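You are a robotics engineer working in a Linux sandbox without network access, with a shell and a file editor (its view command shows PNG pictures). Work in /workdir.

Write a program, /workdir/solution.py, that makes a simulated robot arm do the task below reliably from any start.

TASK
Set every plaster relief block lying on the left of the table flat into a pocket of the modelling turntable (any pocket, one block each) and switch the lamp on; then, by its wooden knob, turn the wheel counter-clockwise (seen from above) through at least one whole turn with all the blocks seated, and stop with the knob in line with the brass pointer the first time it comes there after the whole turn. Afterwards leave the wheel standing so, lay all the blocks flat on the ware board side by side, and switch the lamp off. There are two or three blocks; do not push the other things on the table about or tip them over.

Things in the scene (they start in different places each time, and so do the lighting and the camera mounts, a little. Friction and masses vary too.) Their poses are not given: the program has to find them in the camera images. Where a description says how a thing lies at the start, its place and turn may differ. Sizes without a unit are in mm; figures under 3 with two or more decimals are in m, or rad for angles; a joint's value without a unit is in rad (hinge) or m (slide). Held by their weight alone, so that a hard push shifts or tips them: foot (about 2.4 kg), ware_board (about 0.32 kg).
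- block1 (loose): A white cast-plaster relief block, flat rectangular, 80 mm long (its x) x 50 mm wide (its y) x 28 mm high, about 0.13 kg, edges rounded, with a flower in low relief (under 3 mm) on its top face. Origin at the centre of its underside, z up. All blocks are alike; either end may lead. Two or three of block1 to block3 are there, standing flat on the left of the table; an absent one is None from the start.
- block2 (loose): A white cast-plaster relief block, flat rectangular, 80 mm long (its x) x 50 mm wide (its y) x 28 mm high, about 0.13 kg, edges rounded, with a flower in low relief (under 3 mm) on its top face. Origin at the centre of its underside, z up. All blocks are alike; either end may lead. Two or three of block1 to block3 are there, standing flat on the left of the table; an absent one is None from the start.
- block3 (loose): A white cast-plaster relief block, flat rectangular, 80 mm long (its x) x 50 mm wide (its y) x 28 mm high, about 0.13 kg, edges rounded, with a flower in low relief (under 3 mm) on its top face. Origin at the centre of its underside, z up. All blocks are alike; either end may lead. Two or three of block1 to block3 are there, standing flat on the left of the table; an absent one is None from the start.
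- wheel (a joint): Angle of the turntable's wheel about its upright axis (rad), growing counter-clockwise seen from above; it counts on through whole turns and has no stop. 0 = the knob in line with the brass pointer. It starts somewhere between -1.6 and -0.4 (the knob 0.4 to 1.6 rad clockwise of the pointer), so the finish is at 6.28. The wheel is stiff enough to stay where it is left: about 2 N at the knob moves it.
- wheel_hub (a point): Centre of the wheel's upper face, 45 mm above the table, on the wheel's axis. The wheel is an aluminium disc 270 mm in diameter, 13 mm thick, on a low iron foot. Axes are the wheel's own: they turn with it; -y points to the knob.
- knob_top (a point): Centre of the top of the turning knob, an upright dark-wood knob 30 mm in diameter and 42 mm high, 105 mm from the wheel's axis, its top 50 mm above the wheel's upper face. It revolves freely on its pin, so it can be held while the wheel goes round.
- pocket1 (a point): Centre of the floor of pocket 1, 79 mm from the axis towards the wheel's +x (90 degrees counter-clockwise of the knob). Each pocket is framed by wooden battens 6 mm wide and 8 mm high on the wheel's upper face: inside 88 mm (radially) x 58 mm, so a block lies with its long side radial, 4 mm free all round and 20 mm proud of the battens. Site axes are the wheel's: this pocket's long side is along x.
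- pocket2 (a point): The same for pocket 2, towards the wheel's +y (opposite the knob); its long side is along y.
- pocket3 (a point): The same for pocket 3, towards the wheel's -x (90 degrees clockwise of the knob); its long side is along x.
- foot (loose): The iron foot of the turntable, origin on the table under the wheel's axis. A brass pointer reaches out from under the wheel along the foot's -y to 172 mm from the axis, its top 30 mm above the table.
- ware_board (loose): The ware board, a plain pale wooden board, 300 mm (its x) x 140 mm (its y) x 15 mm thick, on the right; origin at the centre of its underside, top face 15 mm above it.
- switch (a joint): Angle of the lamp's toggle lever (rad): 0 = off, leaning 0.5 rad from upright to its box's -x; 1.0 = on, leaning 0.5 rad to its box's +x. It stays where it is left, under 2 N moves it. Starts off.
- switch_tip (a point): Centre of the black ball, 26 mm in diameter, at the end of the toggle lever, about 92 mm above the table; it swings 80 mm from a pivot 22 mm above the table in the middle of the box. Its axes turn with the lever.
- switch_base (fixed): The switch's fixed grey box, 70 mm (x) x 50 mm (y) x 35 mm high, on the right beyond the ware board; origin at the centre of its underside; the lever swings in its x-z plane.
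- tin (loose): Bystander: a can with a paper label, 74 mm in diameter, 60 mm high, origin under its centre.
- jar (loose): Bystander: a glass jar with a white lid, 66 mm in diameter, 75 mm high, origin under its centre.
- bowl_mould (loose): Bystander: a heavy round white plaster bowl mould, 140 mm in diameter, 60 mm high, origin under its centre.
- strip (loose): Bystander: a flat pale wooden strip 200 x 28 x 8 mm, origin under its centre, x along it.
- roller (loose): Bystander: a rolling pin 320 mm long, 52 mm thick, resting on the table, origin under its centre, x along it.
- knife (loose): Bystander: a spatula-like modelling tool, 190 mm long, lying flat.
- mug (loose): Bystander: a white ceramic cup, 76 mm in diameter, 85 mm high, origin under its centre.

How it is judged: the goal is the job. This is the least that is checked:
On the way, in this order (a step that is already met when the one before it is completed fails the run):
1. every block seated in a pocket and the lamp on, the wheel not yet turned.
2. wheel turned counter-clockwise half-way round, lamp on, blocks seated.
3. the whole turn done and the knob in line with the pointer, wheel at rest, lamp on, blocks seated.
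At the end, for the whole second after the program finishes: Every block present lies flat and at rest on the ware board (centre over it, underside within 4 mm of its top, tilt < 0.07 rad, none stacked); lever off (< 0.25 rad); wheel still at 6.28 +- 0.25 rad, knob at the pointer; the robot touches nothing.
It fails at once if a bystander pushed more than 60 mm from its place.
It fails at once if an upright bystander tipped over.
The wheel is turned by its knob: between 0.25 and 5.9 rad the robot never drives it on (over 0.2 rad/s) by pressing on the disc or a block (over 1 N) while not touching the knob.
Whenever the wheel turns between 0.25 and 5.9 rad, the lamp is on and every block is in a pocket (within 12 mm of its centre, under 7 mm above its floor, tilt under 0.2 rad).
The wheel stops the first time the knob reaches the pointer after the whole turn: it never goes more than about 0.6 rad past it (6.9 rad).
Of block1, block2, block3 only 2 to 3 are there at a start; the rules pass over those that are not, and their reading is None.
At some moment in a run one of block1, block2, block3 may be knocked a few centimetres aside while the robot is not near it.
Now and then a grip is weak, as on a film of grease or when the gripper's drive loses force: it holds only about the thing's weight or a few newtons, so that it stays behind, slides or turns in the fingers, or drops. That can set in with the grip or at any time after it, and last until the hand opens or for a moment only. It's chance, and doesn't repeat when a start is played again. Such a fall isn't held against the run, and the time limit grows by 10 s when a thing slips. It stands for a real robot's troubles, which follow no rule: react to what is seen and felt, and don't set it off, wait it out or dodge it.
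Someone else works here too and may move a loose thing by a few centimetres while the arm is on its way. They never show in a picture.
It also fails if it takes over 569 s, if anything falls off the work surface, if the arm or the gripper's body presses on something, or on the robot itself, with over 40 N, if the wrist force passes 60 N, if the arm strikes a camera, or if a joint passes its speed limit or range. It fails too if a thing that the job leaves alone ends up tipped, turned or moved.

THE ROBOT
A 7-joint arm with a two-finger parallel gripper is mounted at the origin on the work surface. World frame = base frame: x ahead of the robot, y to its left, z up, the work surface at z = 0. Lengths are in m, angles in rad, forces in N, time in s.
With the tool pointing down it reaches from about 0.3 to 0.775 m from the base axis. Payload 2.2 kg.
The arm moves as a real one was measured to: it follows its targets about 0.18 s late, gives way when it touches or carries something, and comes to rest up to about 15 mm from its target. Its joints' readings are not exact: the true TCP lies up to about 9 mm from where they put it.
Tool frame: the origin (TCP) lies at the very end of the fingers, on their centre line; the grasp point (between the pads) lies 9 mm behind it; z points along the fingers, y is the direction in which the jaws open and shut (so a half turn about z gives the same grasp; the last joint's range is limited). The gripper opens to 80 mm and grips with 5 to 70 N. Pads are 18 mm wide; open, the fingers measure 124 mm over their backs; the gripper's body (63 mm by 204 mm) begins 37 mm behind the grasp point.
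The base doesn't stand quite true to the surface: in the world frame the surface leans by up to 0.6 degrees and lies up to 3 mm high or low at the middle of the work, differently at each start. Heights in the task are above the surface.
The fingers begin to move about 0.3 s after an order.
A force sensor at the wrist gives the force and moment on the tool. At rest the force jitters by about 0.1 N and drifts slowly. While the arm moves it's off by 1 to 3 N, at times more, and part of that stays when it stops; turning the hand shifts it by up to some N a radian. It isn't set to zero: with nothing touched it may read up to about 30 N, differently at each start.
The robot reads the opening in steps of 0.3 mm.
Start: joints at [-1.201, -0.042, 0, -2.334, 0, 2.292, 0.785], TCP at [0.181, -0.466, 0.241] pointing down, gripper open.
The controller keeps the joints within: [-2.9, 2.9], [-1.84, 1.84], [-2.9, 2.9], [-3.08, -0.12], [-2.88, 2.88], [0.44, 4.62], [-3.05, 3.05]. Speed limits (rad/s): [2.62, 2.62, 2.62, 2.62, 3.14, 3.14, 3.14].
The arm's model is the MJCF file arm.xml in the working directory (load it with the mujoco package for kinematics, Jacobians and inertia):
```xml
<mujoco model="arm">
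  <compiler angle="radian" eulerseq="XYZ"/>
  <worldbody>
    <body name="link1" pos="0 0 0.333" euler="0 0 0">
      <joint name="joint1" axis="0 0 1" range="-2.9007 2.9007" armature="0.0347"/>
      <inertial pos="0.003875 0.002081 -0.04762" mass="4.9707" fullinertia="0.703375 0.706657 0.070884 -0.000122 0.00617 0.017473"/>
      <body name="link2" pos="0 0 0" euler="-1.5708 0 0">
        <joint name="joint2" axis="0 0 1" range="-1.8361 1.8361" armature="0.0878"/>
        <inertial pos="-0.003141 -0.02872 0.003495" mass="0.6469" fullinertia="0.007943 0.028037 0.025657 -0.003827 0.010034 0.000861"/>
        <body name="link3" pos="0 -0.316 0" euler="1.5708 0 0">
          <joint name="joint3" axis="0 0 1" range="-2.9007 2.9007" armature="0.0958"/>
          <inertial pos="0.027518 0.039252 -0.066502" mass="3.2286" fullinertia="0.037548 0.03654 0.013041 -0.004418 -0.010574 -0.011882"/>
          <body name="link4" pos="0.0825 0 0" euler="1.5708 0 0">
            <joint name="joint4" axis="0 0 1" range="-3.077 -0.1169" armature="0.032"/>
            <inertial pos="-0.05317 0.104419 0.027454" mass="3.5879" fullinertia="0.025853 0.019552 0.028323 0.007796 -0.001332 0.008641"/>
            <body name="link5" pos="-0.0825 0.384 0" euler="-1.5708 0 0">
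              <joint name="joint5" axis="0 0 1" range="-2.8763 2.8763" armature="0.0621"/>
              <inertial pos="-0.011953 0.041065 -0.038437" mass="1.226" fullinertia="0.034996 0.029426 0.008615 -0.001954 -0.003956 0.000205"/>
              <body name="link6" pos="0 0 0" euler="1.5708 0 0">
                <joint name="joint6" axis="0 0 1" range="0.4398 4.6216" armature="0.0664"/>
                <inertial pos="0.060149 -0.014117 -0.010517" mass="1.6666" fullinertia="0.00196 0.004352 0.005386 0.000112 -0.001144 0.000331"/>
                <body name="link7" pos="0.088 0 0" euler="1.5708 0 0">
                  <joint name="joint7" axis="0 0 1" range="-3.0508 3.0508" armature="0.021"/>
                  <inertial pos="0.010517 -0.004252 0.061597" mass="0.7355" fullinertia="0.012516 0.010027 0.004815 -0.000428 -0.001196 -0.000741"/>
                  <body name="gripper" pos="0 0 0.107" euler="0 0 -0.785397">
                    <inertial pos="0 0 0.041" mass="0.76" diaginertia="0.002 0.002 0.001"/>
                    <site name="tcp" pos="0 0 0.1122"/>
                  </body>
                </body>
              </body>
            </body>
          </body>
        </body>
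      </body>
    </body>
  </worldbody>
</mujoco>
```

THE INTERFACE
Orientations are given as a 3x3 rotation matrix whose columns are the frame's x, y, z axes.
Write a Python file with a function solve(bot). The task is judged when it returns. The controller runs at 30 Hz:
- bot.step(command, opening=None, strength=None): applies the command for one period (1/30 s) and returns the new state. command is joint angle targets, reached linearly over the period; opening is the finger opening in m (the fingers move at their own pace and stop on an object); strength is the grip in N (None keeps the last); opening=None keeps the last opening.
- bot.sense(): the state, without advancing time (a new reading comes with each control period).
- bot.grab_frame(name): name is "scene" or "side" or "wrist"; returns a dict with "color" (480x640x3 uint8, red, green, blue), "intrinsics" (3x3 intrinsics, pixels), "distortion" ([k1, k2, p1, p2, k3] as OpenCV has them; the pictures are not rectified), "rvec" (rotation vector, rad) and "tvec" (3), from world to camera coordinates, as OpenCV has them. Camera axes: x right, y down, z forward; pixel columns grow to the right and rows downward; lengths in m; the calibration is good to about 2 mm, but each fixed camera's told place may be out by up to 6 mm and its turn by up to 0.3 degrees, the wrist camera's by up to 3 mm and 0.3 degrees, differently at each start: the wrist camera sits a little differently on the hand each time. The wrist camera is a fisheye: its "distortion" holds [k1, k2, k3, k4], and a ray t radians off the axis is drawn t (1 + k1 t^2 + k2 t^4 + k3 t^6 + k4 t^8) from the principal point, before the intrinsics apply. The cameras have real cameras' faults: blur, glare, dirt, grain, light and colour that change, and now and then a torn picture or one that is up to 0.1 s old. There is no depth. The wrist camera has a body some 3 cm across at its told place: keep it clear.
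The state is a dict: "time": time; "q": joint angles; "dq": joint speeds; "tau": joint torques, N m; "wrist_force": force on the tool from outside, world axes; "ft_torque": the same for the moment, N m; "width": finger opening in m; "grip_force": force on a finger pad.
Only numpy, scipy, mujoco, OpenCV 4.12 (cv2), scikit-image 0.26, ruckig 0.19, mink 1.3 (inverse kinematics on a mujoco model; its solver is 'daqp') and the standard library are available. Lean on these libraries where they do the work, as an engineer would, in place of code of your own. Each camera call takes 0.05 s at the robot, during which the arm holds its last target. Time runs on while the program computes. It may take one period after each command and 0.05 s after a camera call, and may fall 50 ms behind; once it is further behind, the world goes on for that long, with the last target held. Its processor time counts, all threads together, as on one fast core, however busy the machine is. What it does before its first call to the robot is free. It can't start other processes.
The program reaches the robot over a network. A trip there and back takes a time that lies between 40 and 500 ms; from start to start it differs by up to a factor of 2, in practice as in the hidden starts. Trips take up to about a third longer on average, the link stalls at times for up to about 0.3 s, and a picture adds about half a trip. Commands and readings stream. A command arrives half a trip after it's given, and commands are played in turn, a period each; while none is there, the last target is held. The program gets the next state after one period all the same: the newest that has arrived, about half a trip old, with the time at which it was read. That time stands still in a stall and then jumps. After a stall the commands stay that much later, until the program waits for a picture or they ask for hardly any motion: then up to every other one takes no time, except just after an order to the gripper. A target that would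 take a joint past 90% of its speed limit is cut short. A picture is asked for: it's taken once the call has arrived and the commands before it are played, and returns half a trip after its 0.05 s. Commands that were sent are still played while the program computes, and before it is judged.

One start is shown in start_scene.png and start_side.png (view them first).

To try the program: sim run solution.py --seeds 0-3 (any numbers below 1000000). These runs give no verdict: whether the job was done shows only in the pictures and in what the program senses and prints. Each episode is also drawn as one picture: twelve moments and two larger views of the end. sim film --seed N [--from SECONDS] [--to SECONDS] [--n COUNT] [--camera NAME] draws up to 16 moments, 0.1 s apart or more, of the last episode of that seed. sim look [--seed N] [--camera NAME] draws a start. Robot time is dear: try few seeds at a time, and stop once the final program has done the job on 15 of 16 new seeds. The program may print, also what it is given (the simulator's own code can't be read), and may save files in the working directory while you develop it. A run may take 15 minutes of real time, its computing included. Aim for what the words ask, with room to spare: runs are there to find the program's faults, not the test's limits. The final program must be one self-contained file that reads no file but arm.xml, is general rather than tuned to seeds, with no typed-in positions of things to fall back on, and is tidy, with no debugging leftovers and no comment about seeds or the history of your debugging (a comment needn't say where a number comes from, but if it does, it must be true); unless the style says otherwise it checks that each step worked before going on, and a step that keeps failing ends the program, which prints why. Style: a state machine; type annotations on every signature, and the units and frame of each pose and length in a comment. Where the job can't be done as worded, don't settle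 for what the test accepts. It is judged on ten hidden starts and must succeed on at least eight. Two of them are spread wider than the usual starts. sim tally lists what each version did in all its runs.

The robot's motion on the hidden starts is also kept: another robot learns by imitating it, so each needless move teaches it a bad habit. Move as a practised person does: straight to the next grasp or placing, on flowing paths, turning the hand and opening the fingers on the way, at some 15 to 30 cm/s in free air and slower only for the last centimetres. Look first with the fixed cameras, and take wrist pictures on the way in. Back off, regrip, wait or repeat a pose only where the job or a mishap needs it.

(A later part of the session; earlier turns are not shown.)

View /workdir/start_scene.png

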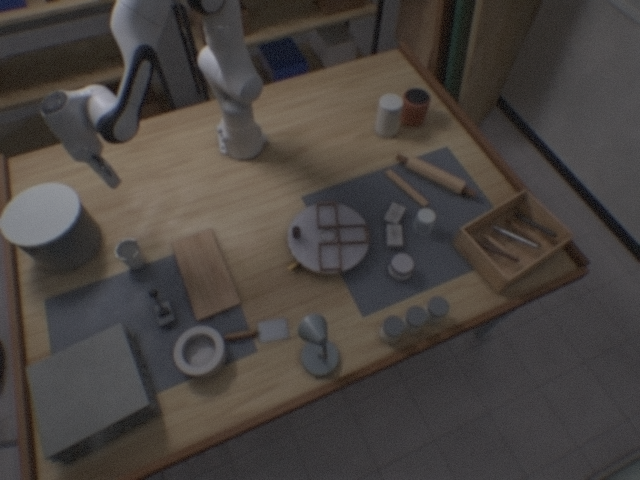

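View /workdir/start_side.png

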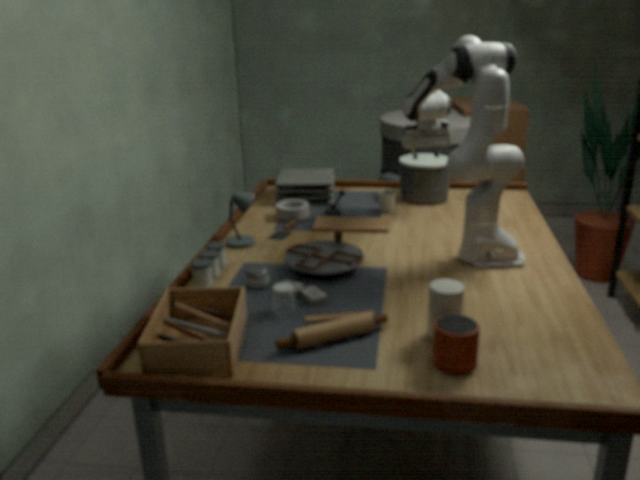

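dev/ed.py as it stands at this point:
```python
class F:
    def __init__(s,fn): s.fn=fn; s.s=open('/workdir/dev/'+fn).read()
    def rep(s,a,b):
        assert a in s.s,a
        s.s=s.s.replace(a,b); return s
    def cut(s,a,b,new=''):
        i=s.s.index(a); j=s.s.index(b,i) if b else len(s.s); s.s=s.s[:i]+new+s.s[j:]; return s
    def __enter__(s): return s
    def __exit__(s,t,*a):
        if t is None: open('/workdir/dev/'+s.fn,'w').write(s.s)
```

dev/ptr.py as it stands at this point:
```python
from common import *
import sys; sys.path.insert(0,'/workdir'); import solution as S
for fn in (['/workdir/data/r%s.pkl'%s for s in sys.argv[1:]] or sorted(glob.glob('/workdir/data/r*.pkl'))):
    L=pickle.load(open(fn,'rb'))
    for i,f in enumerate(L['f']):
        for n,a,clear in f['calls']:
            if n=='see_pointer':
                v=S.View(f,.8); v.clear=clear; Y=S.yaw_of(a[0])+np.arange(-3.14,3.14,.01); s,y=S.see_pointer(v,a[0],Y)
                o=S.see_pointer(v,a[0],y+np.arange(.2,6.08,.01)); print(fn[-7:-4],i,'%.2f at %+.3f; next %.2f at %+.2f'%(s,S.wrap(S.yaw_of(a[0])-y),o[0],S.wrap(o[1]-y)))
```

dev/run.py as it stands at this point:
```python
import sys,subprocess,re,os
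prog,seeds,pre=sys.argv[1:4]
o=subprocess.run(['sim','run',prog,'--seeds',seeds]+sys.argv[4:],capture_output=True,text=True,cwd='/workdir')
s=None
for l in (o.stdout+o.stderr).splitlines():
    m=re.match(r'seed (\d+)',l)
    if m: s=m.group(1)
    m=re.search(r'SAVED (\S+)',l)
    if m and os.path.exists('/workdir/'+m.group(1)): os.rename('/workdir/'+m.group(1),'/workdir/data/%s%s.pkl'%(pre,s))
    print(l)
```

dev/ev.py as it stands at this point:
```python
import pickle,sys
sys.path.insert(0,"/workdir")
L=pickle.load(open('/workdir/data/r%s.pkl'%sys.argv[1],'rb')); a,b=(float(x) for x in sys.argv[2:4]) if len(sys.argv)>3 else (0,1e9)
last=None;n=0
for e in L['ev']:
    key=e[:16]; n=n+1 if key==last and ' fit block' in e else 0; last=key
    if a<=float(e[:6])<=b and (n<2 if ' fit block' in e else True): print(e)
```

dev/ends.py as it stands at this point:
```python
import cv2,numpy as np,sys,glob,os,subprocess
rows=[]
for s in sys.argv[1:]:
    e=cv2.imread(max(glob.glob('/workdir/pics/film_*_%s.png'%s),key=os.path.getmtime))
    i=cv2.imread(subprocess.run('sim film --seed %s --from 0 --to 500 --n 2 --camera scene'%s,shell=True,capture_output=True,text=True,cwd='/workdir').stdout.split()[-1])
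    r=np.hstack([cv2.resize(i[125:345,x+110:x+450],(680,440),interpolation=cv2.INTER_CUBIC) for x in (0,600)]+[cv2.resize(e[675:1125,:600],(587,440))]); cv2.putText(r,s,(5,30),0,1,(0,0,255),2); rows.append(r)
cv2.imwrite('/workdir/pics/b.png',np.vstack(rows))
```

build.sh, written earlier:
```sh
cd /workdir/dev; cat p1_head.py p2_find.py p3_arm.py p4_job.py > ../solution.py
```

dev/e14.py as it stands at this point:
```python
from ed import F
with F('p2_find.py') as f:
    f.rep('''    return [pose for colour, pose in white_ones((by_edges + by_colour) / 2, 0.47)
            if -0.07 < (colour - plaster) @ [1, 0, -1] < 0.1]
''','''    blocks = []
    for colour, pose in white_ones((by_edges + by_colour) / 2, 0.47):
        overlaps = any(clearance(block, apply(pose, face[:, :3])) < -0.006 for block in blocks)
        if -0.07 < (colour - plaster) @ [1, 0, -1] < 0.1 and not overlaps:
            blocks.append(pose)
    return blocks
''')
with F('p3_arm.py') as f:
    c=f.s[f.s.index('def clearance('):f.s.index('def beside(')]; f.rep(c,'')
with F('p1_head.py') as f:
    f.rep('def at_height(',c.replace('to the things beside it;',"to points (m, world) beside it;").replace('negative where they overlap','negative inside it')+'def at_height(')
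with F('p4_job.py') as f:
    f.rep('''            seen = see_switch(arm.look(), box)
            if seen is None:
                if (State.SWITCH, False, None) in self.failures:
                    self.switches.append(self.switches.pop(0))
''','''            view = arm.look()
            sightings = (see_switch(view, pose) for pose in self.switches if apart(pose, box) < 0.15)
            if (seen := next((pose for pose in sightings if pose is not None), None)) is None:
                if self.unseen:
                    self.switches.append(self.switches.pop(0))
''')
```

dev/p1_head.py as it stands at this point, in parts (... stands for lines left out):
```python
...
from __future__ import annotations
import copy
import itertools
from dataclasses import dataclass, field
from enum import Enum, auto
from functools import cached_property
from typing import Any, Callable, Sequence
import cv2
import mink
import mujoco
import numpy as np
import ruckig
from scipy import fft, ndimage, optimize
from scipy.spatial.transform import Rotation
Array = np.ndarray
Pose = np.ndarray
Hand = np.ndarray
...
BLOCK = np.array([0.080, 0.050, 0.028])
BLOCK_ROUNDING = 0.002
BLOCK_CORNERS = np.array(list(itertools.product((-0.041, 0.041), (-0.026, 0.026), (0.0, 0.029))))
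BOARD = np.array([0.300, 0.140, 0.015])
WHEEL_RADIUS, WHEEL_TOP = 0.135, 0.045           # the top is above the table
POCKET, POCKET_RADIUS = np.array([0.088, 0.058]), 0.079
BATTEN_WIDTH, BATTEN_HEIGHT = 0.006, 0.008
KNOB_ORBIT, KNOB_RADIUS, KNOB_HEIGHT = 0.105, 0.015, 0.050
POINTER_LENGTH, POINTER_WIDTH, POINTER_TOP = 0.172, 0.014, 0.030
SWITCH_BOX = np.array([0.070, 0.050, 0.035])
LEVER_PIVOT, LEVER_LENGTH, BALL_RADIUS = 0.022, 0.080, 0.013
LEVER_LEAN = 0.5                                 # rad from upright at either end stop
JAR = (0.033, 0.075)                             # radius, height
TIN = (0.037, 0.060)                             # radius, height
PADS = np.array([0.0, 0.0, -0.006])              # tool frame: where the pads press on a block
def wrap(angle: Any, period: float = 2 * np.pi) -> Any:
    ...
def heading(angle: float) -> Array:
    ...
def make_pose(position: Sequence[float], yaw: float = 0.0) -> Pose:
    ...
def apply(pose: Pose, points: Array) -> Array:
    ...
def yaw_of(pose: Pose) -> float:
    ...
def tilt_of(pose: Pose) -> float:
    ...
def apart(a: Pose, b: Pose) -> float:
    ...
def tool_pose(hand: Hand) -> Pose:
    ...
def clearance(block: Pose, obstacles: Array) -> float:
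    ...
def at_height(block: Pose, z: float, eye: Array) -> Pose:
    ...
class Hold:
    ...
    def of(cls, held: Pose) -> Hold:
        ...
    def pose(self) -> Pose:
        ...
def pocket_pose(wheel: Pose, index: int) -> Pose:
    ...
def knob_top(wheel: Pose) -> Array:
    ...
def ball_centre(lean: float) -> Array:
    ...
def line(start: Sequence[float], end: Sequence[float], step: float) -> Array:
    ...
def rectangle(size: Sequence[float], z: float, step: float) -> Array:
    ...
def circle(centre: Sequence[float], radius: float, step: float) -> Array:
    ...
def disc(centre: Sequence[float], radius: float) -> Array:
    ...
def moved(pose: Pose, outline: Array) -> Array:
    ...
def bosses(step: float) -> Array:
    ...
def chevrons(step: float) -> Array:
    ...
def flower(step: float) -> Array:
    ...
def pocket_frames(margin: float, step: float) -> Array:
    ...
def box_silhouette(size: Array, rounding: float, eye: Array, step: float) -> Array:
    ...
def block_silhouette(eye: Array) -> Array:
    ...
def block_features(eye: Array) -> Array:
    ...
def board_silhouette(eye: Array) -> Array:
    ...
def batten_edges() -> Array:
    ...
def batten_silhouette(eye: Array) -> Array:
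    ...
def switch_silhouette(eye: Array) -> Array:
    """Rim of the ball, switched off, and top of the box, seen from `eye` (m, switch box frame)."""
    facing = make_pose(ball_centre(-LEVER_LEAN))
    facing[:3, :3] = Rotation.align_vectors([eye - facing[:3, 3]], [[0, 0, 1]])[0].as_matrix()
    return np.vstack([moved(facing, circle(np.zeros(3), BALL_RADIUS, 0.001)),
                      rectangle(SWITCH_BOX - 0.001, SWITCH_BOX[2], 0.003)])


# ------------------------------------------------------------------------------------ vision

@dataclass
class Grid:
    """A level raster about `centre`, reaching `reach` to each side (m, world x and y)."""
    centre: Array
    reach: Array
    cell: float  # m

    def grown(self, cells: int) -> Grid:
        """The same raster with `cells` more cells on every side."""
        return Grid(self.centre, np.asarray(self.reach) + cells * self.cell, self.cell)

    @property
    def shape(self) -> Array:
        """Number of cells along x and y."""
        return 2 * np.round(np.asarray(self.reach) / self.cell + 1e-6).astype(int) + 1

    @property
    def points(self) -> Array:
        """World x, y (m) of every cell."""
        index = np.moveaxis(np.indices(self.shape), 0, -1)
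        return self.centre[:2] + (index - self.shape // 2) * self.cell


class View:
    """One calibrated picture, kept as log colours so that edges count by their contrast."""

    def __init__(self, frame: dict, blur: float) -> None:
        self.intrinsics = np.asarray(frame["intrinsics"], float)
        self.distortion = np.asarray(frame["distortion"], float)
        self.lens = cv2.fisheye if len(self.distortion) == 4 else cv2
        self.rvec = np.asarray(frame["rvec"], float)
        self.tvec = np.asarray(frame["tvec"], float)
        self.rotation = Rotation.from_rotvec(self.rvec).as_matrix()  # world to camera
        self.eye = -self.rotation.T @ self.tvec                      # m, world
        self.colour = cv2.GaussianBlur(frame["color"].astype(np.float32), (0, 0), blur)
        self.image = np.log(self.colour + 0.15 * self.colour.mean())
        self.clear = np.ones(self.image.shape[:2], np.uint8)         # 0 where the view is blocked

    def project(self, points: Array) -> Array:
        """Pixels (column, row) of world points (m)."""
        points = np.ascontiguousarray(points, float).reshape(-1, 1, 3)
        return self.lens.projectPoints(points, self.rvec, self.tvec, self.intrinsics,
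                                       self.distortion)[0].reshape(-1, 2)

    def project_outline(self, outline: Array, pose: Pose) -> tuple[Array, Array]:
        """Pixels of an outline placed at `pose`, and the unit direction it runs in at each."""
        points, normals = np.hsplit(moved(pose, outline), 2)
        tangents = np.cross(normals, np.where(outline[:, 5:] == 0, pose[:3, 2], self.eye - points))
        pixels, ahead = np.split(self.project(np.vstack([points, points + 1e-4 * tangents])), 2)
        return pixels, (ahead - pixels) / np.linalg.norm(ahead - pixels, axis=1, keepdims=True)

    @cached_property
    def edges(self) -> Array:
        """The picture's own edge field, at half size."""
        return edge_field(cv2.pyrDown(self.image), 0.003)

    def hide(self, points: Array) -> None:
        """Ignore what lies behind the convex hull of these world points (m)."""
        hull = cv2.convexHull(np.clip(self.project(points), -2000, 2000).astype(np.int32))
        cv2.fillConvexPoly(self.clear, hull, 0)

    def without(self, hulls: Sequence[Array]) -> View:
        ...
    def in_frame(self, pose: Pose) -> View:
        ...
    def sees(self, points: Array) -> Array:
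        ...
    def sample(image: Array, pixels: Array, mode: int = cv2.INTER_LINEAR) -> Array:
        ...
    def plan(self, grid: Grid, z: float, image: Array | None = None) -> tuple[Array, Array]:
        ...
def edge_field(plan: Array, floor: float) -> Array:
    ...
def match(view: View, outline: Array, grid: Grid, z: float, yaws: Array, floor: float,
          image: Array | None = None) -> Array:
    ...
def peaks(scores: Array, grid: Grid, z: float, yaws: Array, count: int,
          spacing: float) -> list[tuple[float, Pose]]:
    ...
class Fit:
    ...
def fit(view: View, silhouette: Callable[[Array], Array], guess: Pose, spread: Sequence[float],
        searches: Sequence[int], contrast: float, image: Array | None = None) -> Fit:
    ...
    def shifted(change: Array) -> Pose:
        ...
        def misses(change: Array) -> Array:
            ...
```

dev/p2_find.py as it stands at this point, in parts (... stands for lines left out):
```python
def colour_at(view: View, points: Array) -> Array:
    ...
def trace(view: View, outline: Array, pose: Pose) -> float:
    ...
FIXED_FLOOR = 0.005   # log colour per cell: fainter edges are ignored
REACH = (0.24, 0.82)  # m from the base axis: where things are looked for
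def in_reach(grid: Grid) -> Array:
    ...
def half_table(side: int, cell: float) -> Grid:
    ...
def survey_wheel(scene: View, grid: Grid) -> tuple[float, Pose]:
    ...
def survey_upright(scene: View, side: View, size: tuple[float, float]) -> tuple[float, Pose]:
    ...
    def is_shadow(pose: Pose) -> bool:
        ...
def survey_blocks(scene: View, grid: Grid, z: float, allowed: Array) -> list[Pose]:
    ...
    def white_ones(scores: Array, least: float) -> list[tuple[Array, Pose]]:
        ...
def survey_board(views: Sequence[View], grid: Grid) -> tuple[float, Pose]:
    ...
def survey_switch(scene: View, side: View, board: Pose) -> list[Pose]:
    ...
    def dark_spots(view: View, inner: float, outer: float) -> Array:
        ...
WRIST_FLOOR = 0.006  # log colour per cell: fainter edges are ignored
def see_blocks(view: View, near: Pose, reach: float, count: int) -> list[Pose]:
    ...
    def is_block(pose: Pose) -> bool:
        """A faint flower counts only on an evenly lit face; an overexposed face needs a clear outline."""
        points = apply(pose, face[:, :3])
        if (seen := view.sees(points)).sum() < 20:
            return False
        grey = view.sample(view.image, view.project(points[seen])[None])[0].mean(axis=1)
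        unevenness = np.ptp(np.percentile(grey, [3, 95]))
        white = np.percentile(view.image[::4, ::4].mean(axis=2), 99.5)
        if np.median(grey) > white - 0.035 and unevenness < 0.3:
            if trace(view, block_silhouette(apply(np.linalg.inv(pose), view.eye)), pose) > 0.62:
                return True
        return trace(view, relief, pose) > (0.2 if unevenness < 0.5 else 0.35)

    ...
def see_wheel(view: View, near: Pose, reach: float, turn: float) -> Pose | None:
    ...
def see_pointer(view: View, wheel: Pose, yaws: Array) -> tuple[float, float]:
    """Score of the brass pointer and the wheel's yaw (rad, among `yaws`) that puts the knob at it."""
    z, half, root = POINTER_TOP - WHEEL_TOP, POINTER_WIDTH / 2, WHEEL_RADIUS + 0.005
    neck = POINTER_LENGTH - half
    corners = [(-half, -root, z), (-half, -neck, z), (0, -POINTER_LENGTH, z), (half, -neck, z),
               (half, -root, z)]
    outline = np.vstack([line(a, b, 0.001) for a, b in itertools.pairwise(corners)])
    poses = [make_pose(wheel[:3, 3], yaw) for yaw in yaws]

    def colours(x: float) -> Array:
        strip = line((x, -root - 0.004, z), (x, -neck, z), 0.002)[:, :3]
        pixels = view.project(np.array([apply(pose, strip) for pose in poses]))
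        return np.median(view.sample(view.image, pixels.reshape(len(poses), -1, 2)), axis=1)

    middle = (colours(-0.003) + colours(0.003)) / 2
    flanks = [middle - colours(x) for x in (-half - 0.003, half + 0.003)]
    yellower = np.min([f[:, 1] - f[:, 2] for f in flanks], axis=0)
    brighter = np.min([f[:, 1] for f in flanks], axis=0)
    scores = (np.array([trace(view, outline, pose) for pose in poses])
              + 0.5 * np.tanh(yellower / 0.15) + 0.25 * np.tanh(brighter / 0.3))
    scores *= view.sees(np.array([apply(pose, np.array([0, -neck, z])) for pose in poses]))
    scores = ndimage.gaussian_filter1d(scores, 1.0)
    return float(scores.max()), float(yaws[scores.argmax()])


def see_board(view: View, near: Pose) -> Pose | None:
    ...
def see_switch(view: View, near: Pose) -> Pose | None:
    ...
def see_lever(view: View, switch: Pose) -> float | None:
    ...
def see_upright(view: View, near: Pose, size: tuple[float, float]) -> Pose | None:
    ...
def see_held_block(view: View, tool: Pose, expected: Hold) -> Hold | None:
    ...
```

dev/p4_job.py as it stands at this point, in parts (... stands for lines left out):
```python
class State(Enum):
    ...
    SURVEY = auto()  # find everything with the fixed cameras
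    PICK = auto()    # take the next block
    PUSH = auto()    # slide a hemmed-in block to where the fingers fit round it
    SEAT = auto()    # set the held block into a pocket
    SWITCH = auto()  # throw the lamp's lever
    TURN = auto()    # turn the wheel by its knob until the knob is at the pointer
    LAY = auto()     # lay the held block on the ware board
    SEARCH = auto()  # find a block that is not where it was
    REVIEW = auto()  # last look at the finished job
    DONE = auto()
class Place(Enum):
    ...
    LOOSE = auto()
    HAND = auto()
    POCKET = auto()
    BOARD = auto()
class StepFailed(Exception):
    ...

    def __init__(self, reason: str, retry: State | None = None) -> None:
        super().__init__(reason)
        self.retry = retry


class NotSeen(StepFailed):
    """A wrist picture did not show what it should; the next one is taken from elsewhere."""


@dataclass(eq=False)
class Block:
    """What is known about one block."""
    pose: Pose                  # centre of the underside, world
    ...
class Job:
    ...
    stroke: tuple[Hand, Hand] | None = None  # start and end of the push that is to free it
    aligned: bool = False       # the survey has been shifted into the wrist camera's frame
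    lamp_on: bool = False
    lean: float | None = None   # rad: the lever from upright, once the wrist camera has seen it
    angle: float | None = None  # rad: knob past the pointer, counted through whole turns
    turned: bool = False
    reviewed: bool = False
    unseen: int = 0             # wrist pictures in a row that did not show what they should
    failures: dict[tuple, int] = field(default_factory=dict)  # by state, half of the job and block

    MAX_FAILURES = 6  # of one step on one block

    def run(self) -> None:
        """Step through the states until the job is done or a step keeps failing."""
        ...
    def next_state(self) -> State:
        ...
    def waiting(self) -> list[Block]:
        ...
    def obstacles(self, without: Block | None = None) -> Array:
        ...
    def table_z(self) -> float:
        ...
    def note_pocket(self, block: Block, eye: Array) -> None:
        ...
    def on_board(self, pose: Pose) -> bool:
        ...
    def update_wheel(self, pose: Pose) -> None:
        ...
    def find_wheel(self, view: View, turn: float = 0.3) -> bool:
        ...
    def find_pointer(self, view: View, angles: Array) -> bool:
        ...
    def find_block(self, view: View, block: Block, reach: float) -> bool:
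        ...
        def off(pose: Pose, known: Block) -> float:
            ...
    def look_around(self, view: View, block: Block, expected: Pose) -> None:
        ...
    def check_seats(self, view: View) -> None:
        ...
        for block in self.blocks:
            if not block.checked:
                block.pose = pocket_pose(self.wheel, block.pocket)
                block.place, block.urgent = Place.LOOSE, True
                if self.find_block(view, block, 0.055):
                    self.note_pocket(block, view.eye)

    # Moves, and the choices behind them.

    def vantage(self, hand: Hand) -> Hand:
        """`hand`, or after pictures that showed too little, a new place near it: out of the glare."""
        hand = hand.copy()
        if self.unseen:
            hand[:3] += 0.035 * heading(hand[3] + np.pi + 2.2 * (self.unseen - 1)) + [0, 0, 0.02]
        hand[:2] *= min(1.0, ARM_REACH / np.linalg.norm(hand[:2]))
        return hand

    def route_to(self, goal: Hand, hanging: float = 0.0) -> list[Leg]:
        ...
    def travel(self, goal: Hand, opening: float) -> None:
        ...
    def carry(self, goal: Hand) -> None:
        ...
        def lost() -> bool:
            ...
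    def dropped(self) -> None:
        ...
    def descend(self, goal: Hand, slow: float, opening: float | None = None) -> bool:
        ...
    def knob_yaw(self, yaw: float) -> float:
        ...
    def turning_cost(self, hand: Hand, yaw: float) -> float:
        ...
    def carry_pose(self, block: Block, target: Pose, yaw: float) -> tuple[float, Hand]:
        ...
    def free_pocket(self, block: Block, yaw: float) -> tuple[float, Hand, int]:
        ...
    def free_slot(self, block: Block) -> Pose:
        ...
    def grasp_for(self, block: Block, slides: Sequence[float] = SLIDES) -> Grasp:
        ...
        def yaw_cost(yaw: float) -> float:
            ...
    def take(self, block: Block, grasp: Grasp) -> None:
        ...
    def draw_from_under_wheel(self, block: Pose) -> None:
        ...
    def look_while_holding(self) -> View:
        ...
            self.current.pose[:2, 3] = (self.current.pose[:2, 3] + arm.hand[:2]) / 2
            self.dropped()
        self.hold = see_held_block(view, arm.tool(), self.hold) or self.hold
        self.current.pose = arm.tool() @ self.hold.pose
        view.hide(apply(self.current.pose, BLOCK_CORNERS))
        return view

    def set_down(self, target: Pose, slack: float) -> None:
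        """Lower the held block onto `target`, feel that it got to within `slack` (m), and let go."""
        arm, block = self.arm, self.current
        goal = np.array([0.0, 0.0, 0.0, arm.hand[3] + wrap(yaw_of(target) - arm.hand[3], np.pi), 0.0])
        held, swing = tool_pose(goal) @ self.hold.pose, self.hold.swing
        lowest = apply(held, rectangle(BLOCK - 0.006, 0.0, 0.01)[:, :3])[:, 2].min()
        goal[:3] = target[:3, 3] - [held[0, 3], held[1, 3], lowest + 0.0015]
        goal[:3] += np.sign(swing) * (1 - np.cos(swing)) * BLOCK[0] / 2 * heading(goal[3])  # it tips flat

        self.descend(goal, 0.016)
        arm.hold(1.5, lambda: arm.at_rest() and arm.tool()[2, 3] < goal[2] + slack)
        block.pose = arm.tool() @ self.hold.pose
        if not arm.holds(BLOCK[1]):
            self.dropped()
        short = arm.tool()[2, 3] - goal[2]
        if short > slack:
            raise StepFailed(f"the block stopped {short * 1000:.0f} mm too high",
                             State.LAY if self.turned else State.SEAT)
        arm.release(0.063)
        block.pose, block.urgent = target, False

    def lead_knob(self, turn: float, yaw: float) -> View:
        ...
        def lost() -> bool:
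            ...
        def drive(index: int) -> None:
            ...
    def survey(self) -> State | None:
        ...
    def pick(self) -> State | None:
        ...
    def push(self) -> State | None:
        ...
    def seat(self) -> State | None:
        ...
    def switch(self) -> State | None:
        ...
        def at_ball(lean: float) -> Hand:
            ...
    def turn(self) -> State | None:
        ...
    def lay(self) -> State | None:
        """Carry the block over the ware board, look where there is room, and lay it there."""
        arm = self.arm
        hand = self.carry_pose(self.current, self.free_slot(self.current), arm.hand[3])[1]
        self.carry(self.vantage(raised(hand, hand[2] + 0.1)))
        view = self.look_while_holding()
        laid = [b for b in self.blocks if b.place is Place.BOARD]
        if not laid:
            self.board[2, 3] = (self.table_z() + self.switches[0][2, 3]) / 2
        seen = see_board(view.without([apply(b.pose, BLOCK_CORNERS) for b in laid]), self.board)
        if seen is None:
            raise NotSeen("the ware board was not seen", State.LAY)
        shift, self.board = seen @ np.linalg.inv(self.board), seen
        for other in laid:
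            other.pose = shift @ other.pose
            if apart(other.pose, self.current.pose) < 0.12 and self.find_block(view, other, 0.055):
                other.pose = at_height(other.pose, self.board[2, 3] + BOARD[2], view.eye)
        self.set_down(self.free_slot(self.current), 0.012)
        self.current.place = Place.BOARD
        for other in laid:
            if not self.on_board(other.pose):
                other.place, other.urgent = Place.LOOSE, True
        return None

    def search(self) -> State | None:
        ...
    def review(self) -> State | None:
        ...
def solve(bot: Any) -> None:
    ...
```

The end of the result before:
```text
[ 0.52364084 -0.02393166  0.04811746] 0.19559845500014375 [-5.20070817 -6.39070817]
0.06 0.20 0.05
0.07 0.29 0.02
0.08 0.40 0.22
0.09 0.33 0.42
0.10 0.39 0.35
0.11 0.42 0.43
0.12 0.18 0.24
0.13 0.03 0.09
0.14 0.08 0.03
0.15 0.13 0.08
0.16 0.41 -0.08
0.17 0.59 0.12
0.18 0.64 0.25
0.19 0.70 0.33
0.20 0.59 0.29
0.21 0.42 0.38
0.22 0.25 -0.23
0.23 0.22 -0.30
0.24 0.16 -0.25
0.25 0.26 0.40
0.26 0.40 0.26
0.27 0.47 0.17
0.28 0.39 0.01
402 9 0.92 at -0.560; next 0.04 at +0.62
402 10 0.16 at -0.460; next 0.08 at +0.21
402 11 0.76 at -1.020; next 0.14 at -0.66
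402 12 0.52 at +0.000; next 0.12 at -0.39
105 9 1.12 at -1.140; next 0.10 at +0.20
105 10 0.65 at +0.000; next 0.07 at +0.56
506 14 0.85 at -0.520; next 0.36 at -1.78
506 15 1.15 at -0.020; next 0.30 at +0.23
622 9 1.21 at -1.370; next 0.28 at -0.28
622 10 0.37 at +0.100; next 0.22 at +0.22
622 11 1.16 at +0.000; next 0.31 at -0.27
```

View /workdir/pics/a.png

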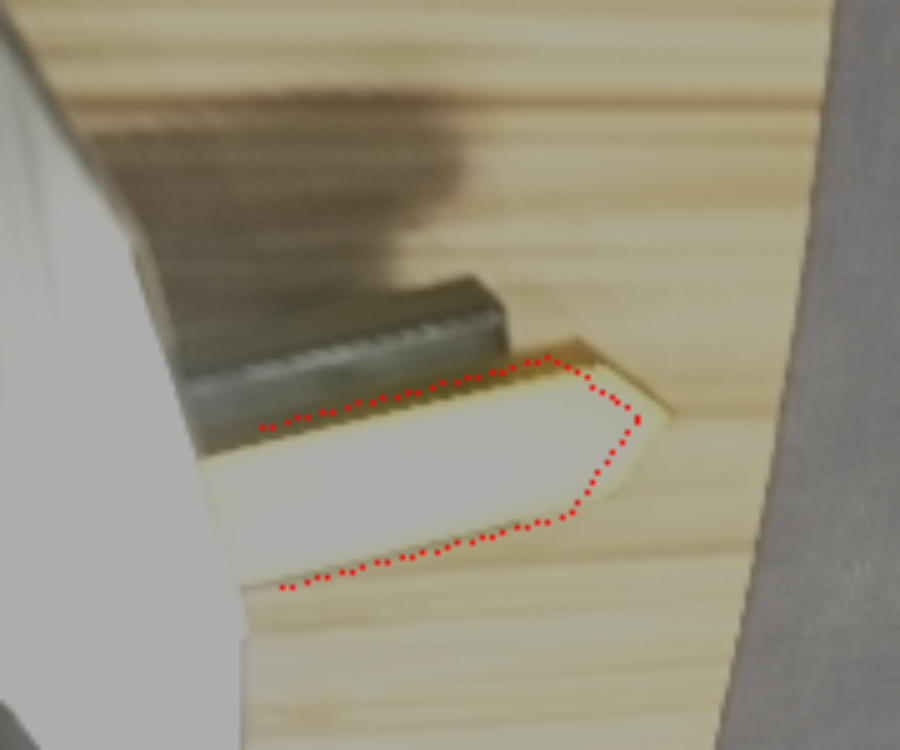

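```bash
cd /workdir/dev; cat > e15.py <<'E'
from ed import F
with F('p1_head.py') as f:
    f.rep('''    def hide(self, points''','''    @cached_property
    def white(self) -> float:
        """The log grey of the brightest parts, at which overexposed ones are cut off."""
        return float(np.percentile(self.image[::4, ::4].mean(axis=2), 99.5))

    def hide(self, points''')
with F('p2_find.py') as f:
    f.rep('''        white = np.percentile(view.image[::4, ::4].mean(axis=2), 99.5)
        if np.median(grey) > white - 0.035''','''        if np.median(grey) > view.white - 0.035''')
    f.rep('''    scores = (np.array([trace(view, outline, pose) for pose in poses])
              + 0.5 * np.tanh(yellower / 0.15) + 0.25''','''    brassy = np.where(middle.mean(axis=1) > view.white - 0.05, brighter, yellower)  # a glint has no colour
    scores = (np.array([trace(view, outline, pose) for pose in poses])
              + 0.5 * np.tanh(brassy / 0.15) + 0.25''')
with F('p4_job.py') as f:
    f.rep('"""A wrist picture did not show what it should; the next one is taken from elsewhere."""','"""A wrist picture showed too little or misled; the next one is taken from elsewhere."""')
    f.rep("# wrist pictures in a row that did not show what they should","# wrist pictures in a row that showed too little or misled")
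    f.rep('''    def set_down(self, target: Pose, slack: float) -> None:
        """Lower the held block onto `target`, feel that it got to within `slack` (m), and let go."""
        arm, block = self.arm, self.current
''','''    def set_down(self, target: Pose, slack: float) -> None:
        """Lower the held block onto `target`, feel that it got to within `slack` (m), and let go.

        The slack grows with each try: a stop that pictures from several places do not explain is the floor.
        """
        arm, block, slack = self.arm, self.current, slack + 0.0015 * self.unseen
''')
    f.rep('''            raise StepFailed(f"the block stopped {short * 1000:.0f} mm too high",
                             State.LAY if self.turned else State.SEAT)
        arm.release(0.063)
        block.pose, block.urgent = target, False
''','''            raise NotSeen(f"the block stopped {short * 1000:.0f} mm too high",
                          State.LAY if self.turned else State.SEAT)
        arm.release(0.063)
        block.pose, block.urgent = make_pose([0.0, 0.0, max(0.0, short - 0.0015)]) @ target, False
''')
    f.rep('''            hand[:3] += 0.035 * heading(''','''            hand[:3] += 0.045 * heading(''')
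    f.rep('''        shift, self.board = seen @ np.linalg.inv(self.board), seen
        for other in laid:
            other.pose = shift @ other.pose
            if apart(other.pose, self.current.pose) < 0.12 and self.find_block(view, other, 0.055):
                other.pose = at_height(other.pose, self.board[2, 3] + BOARD[2], view.eye)
        self.set_down(self.free_slot(self.current), 0.012)
        self.current.place = Place.BOARD
''','''        if laid:  # its height has been felt
            seen[2, 3] = self.board[2, 3]
        shift, self.board = seen @ np.linalg.inv(self.board), seen
        for other in laid:
            other.pose = shift @ other.pose
        if not self.find_neighbours(view, laid) and self.unseen < 2:
            raise NotSeen("a block on the ware board is not where it was laid", State.LAY)
        self.set_down(self.free_slot(self.current), 0.008 if laid else 0.018)
        self.current.place, self.board[2, 3] = Place.BOARD, self.current.pose[2, 3] - BOARD[2]
''')
    f.rep('''    # Moves, and the choices''','''    def find_neighbours(self, view: View, laid: list[Block]) -> bool:
        """Update the laid blocks next to the free slot; False if one is hidden under the held block."""
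        slot, found = self.free_slot(self.current), True
        for block in (b for b in laid if apart(b.pose, slot) < 0.12):
            if self.find_block(view, block, 0.055) or self.find_block(view, block, 0.12):
                block.pose = at_height(block.pose, slot[2, 3], view.eye)
            else:
                found = False
        return found

    # Moves, and the choices''')
E
python e15.py; sh build.sh; python ptr.py; cd /workdir/dev; python run.py dev/rec.py 506 r | grep -v 'drawn\|SAVED'; python run.py dev/rec.py 622 r | grep -v 'drawn\|SAVED'
```

```text
100 10 0.88 at -0.420; next 0.14 at +2.02
101 11 1.20 at -0.510; next 0.40 at +0.27
101 12 1.11 at -2.090; next 0.37 at +0.20
102 9 1.40 at -0.780; next 0.14 at -0.38
103 11 1.18 at -1.320; next 0.33 at -0.33
104 12 1.34 at -1.160; next 0.40 at +0.26
105 9 1.12 at -1.140; next 0.10 at +0.20
105 10 0.65 at +0.000; next 0.07 at +0.56
106 10 0.84 at -0.950; next 0.21 at -2.28
107 12 0.89 at -1.010; next 0.11 at +0.29
r13 21 0.42 at -1.510; next 0.01 at -2.01
r14 11 1.13 at -1.430; next 0.22 at -0.48
r17 14 0.87 at -1.340; next 0.21 at +0.34
r20 11 1.18 at -1.110; next 0.40 at +0.28
r26 9 1.11 at -0.620; next 0.26 at -1.92
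402 9 0.92 at -0.560; next 0.04 at +0.62
402 10 0.16 at -0.460; next 0.08 at +0.21
402 11 0.76 at -1.020; next 0.14 at -0.66
402 12 0.52 at +0.000; next 0.12 at -0.39
/r5 12 1.25 at -1.540; next 0.29 at +0.22
506 14 0.85 at -0.520; next 0.36 at -1.78
506 15 1.15 at -0.020; next 0.30 at +0.23
622 9 1.21 at -1.370; next 0.28 at -0.28
622 10 0.80 at +0.010; next 0.16 at +0.27
622 11 1.16 at +0.000; next 0.31 at -0.27
/r7 9 1.10 at -1.070; next 0.28 at +0.49
/r9 11 1.09 at -0.740; next 0.07 at -2.23
seed 506: ran (120.3 s, 4.28 s of it while the program computed)
  peaks (forces smoothed over 0.04 s; joint_speed as a share of its limit): {'wrist_N': 13.09, 'joint_speed': 0.78}; upsets: ['block1 was moved 34 mm at 5.3 s', 'block3 knocked at 34.0 s']
  printed:
    6.7 s, PICK: the block is hemmed in, so another goes first
    29.9 s, PICK: there is no room for the fingers round the block
    37.7 s, PICK: there is no room for the fingers round the block
    106.2 s, LAY: a block on the ware board is not where it was laid
    Job done after 117.3 s.
1 run
seed 622: ran (96.07 s, 2.52 s of it while the program computed)
  peaks (forces smoothed over 0.04 s; joint_speed as a share of its limit): {'wrist_N': 11.09, 'joint_speed': 0.54}; upsets: ['block3 knocked at 66.3 s']
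  printed:
    71.9 s, LAY: the block slipped out of the fingers
    80.4 s, LAY: a block on the ware board is not where it was laid
    Job done after 92.7 s.
1 run
```

```bash
cd /workdir/dev; python ev.py 506 80 125; python ev.py 622 62 95; cd ..; python dev/ends.py 506 622
```

View /workdir/pics/b.png

```text
  80.0 k1962 f16   grip True w 0.0496 f 45.0 err [-0.1  0.4 -0.8]
  80.0 k1962 f16   angle 6.259
  80.0 k1962 f16 LAY
  83.3 k2035 f17     fit block_ sup 0.91 vis 0.80 [ 0.3381 -0.2738  0.1152] yaw 1.488 tilt 0.013 tr 0.48 tr 0.64
  83.3 k2035 f17     fit block_ sup 0.73 vis 0.87 [ 0.3386 -0.2614  0.1156] yaw 1.466 tilt 0.012 tr 0.29 tr 0.39
  83.3 k2035 f17     fit board_ sup 0.56 vis 0.59 [ 0.419  -0.2841  0.002 ] yaw -0.104 tilt 0.000
  83.3 k2035 f17   set_down Hold(grip=array([-0.0013, -0.0014,  0.0208]), swing=np.float64(0.012479732726541964), lean=np.float64(-0.004923121985126446))
  83.3 k2035 f17   descend [ 0.3406 -0.2769  0.0309  1.4665  0.    ]
  85.5 k2096 f17   rest err [ 1.6 -1.2  9.3]
  85.5 k2096 f17 PICK
  89.0 k2181 f18     fit batten sup 0.81 vis 0.62 [0.5151 0.0671 0.0504] yaw 0.017 tilt 0.001
  89.0 k2181 f18     fit batten sup 0.58 vis 0.73 [0.5155 0.0864 0.051 ] yaw 0.028 tilt 0.001
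  89.0 k2181 f18     fit batten sup 0.48 vis 0.78 [0.5148 0.1054 0.0509] yaw 0.023 tilt 0.001
  89.0 k2181 f18     fit block_ sup 0.97 vis 1.00 [0.5168 0.1481 0.0537] yaw 1.600 tilt 0.013 tr 0.37
  89.0 k2181 f18   descend [0.5169 0.1468 0.0654 1.5999 0.    ]
  91.4 k2250 f18   grip True w 0.0496 f 44.9 err [ 0.7  1.2 -1.4]
  91.4 k2250 f18   angle 6.254
  91.4 k2250 f18 LAY
  94.9 k2335 f19     fit block_ sup 0.87 vis 0.79 [ 0.4171 -0.2839  0.1256] yaw 1.475 tilt 0.005 tr 0.44 tr 0.62
  94.9 k2335 f19     fit block_ sup 0.78 vis 0.66 [ 0.415  -0.2922  0.1261] yaw 1.461 tilt 0.026 tr 0.17 tr 0.47
  94.9 k2335 f19     fit board_ sup 0.71 vis 0.75 [ 0.4308 -0.2868  0.0118] yaw -0.131 tilt 0.000
  94.9 k2335 f19     fit block_ sup 0.98 vis 0.87 [ 0.3414 -0.2784  0.0244] yaw 1.453 tilt 0.002 tr 0.67
  94.9 k2335 f19   set_down Hold(grip=array([-0.0004, -0.0014,  0.0201]), swing=np.float64(0.003939789922745425), lean=np.float64(-0.0008753529673638884))
  94.9 k2335 f19   descend [ 0.4321 -0.2872  0.0376  1.4395  0.    ]
  97.2 k2396 f19   rest err [ 1.3 -0.2  3. ]
  97.2 k2396 f19 PICK
 100.5 k2474 f20     fit batten sup 0.95 vis 0.50 [0.5182 0.0661 0.0501] yaw 0.004 tilt 0.001
 100.5 k2474 f20     fit batten sup 0.64 vis 0.64 [0.5459 0.0661 0.0505] yaw 0.008 tilt 0.001
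 100.5 k2474 f20     fit batten sup 0.63 vis 0.70 [0.5679 0.0663 0.0508] yaw 0.006 tilt 0.001
 100.5 k2474 f20     fit block_ sup 0.96 vis 1.00 [0.601  0.0709 0.053 ] yaw 0.006 tilt 0.019 tr 0.58
 100.5 k2474 f20   descend [0.5995 0.0708 0.0651 0.0063 0.    ]
 102.9 k2542 f20   grip True w 0.0496 f 45.0 err [ 0.7 -0.  -1.5]
 102.9 k2542 f20   angle 6.240
 102.9 k2542 f20 LAY
 106.2 k2620 f21     fit block_ sup 0.80 vis 0.75 [ 0.5075 -0.2983  0.1279] yaw 1.453 tilt 0.020 tr 0.37 tr 0.71
 106.2 k2620 f21     fit block_ sup 0.79 vis 0.84 [ 0.5092 -0.2894  0.1268] yaw 1.449 tilt 0.011 tr 0.23 tr 0.35
 106.2 k2620 f21     fit board_ sup 0.74 vis 0.62 [ 0.4289 -0.2854  0.0132] yaw -0.125 tilt 0.000
 106.2 k2620 f21     fit block_ sup 0.89 vis 0.84 [ 0.4329 -0.2889  0.0253] yaw 1.423 tilt 0.005 tr 0.60 tr 0.11
 106.2 k2620 f21 !! 106.2 s, LAY: a block on the ware board is not where it was laid
 106.2 k2620 f21 LAY
 108.1 k2647 f22     fit block_ sup 0.81 vis 0.70 [ 0.5004 -0.34    0.1495] yaw 1.451 tilt 0.028 tr 0.35 tr 0.69
 108.1 k2647 f22     fit block_ sup 0.68 vis 0.50 [ 0.5002 -0.3497  0.1503] yaw 1.445 tilt 0.035 tr 0.24 tr 0.37
 108.1 k2647 f22     fit board_ sup 0.67 vis 0.80 [ 0.4304 -0.2887  0.0085] yaw -0.120 tilt 0.000
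 108.1 k2647 f22     fit block_ sup 0.94 vis 1.00 [ 0.4336 -0.289   0.0265] yaw 1.436 tilt 0.019 tr 0.64
 108.1 k2647 f22   set_down Hold(grip=array([ 0.0007, -0.0017,  0.0168]), swing=np.float64(-0.028759156312966692), lean=np.float64(-0.0068402570118676126))
 108.1 k2647 f22   descend [ 0.5114 -0.2983  0.037   1.451   0.    ]
 110.9 k2717 f22   rest err [2.  0.8 1.4]
 110.9 k2717 f22 SWITCH
 110.9 k2717 f22   descend [ 0.5323 -0.4384  0.0864  1.8118  0.    ]
 116.0 k2851 f23     see_lever -0.4756067134688464
 116.0 k2851 f23 REVIEW
 117.3 k2851 f25     survey_blocks [array([ 0.4229, -0.2797]), array([ 0.3304, -0.2697]), array([ 0.5054, -0.2897])]
 117.3 k2851 f25 !! Job done after 117.3 s.
  64.3 k1527 f12   rest err [ 1.2 -1.2  5.5]
  64.3 k1527 f12 PICK
  68.0 k1612 f13     fit batten sup 0.84 vis 0.52 [ 0.5161 -0.0223  0.0489] yaw 0.179 tilt 0.002
  68.0 k1612 f13     fit batten sup 0.41 vis 0.49 [ 0.4933 -0.0261  0.0486] yaw 0.166 tilt 0.001
  68.0 k1612 f13     fit batten sup 0.64 vis 0.35 [ 0.5267 -0.0846  0.0497] yaw 0.171 tilt 0.001
  68.0 k1612 f13     fit block_ sup 0.96 vis 1.00 [0.502  0.0581 0.0494] yaw 1.753 tilt 0.005 tr 0.53
  68.0 k1612 f13   descend [0.5022 0.0579 0.0639 1.7526 0.    ]
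  70.5 k1685 f13   grip True w 0.0499 f 33.7 err [ 0.8  0.3 -1. ]
  70.5 k1685 f13   angle 6.280
  70.5 k1685 f13 LAY
  71.9 k1726 f13 !! 71.9 s, LAY: the block slipped out of the fingers
  71.9 k1726 f13 PICK
  74.1 k1763 f14     fit block_ sup 0.94 vis 1.00 [0.499  0.0574 0.049 ] yaw 1.753 tilt 0.010 tr 0.57
  74.1 k1763 f14     fit block_ sup 0.86 vis 1.00 [ 0.5108 -0.0013  0.0528] yaw 1.756 tilt 0.025 tr 0.17
  74.1 k1763 f14     fit batten sup 0.88 vis 0.68 [ 0.5163 -0.0227  0.0482] yaw 0.182 tilt 0.003
  74.1 k1763 f14     fit batten sup 0.39 vis 0.82 [ 0.5124 -0.0011  0.0469] yaw 0.186 tilt 0.001
  74.1 k1763 f14     fit batten sup 0.36 vis 0.86 [0.5099 0.0126 0.0469] yaw 0.187 tilt 0.001
  74.1 k1763 f14   descend [0.4991 0.057  0.0632 1.7534 0.    ]
  76.7 k1838 f14   grip True w 0.0496 f 45.0 err [ 0.7  0.7 -1. ]
  76.7 k1838 f14   angle 6.282
  76.7 k1838 f14 LAY
  80.4 k1923 f15     fit block_ sup 0.74 vis 0.80 [ 0.4714 -0.3915  0.1174] yaw 1.509 tilt 0.011 tr 0.49 tr 0.69
  80.4 k1923 f15     fit block_ sup 0.64 vis 0.88 [ 0.4716 -0.378   0.1186] yaw 1.516 tilt 0.048 tr 0.30 tr 0.56
  80.4 k1923 f15     fit board_ sup 0.71 vis 0.79 [ 0.4301 -0.3885  0.0031] yaw -0.055 tilt 0.000
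  80.4 k1923 f15     fit block_ sup 0.61 vis 0.86 [ 0.3831 -0.3777  0.0048] yaw -0.048 tilt 0.014 tr -0.01
  80.4 k1923 f15 !! 80.4 s, LAY: a block on the ware board is not where it was laid
  80.4 k1923 f15 LAY
  82.5 k1950 f16     fit block_ sup 0.73 vis 0.80 [ 0.4653 -0.4347  0.138 ] yaw 1.512 tilt 0.028 tr 0.46 tr 0.56
  82.5 k1950 f16     fit block_ sup 0.61 vis 0.69 [ 0.4644 -0.4431  0.1384] yaw 1.506 tilt 0.039 tr 0.14 tr 0.42
  82.5 k1950 f16     fit board_ sup 0.78 vis 0.81 [ 0.4298 -0.3903  0.0031] yaw -0.044 tilt 0.000
  82.5 k1950 f16     fit block_ sup 0.68 vis 1.00 [ 0.382  -0.3782  0.0195] yaw -0.013 tilt 0.011 tr -0.01
  82.5 k1950 f16   set_down Hold(grip=array([-0.0002, -0.0028,  0.0212]), swing=np.float64(-0.020245183338672743), lean=np.float64(-0.0163662846910208))
  82.5 k1950 f16   descend [ 0.5322 -0.3954  0.0346  1.5271  0.    ]
  85.7 k2033 f16   rest err [1.3 0.5 1. ]
  85.7 k2033 f16 SWITCH
  85.7 k2033 f16   descend [ 0.5114 -0.5396  0.0848  1.4607  0.    ]
  91.1 k2168 f17     see_lever -0.4284880672171103
  91.1 k2168 f17 REVIEW
  92.7 k2168 f19     survey_blocks [array([ 0.4578, -0.3923]), array([ 0.5378, -0.3923])]
  92.7 k2168 f19 !! Job done after 92.7 s.
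```

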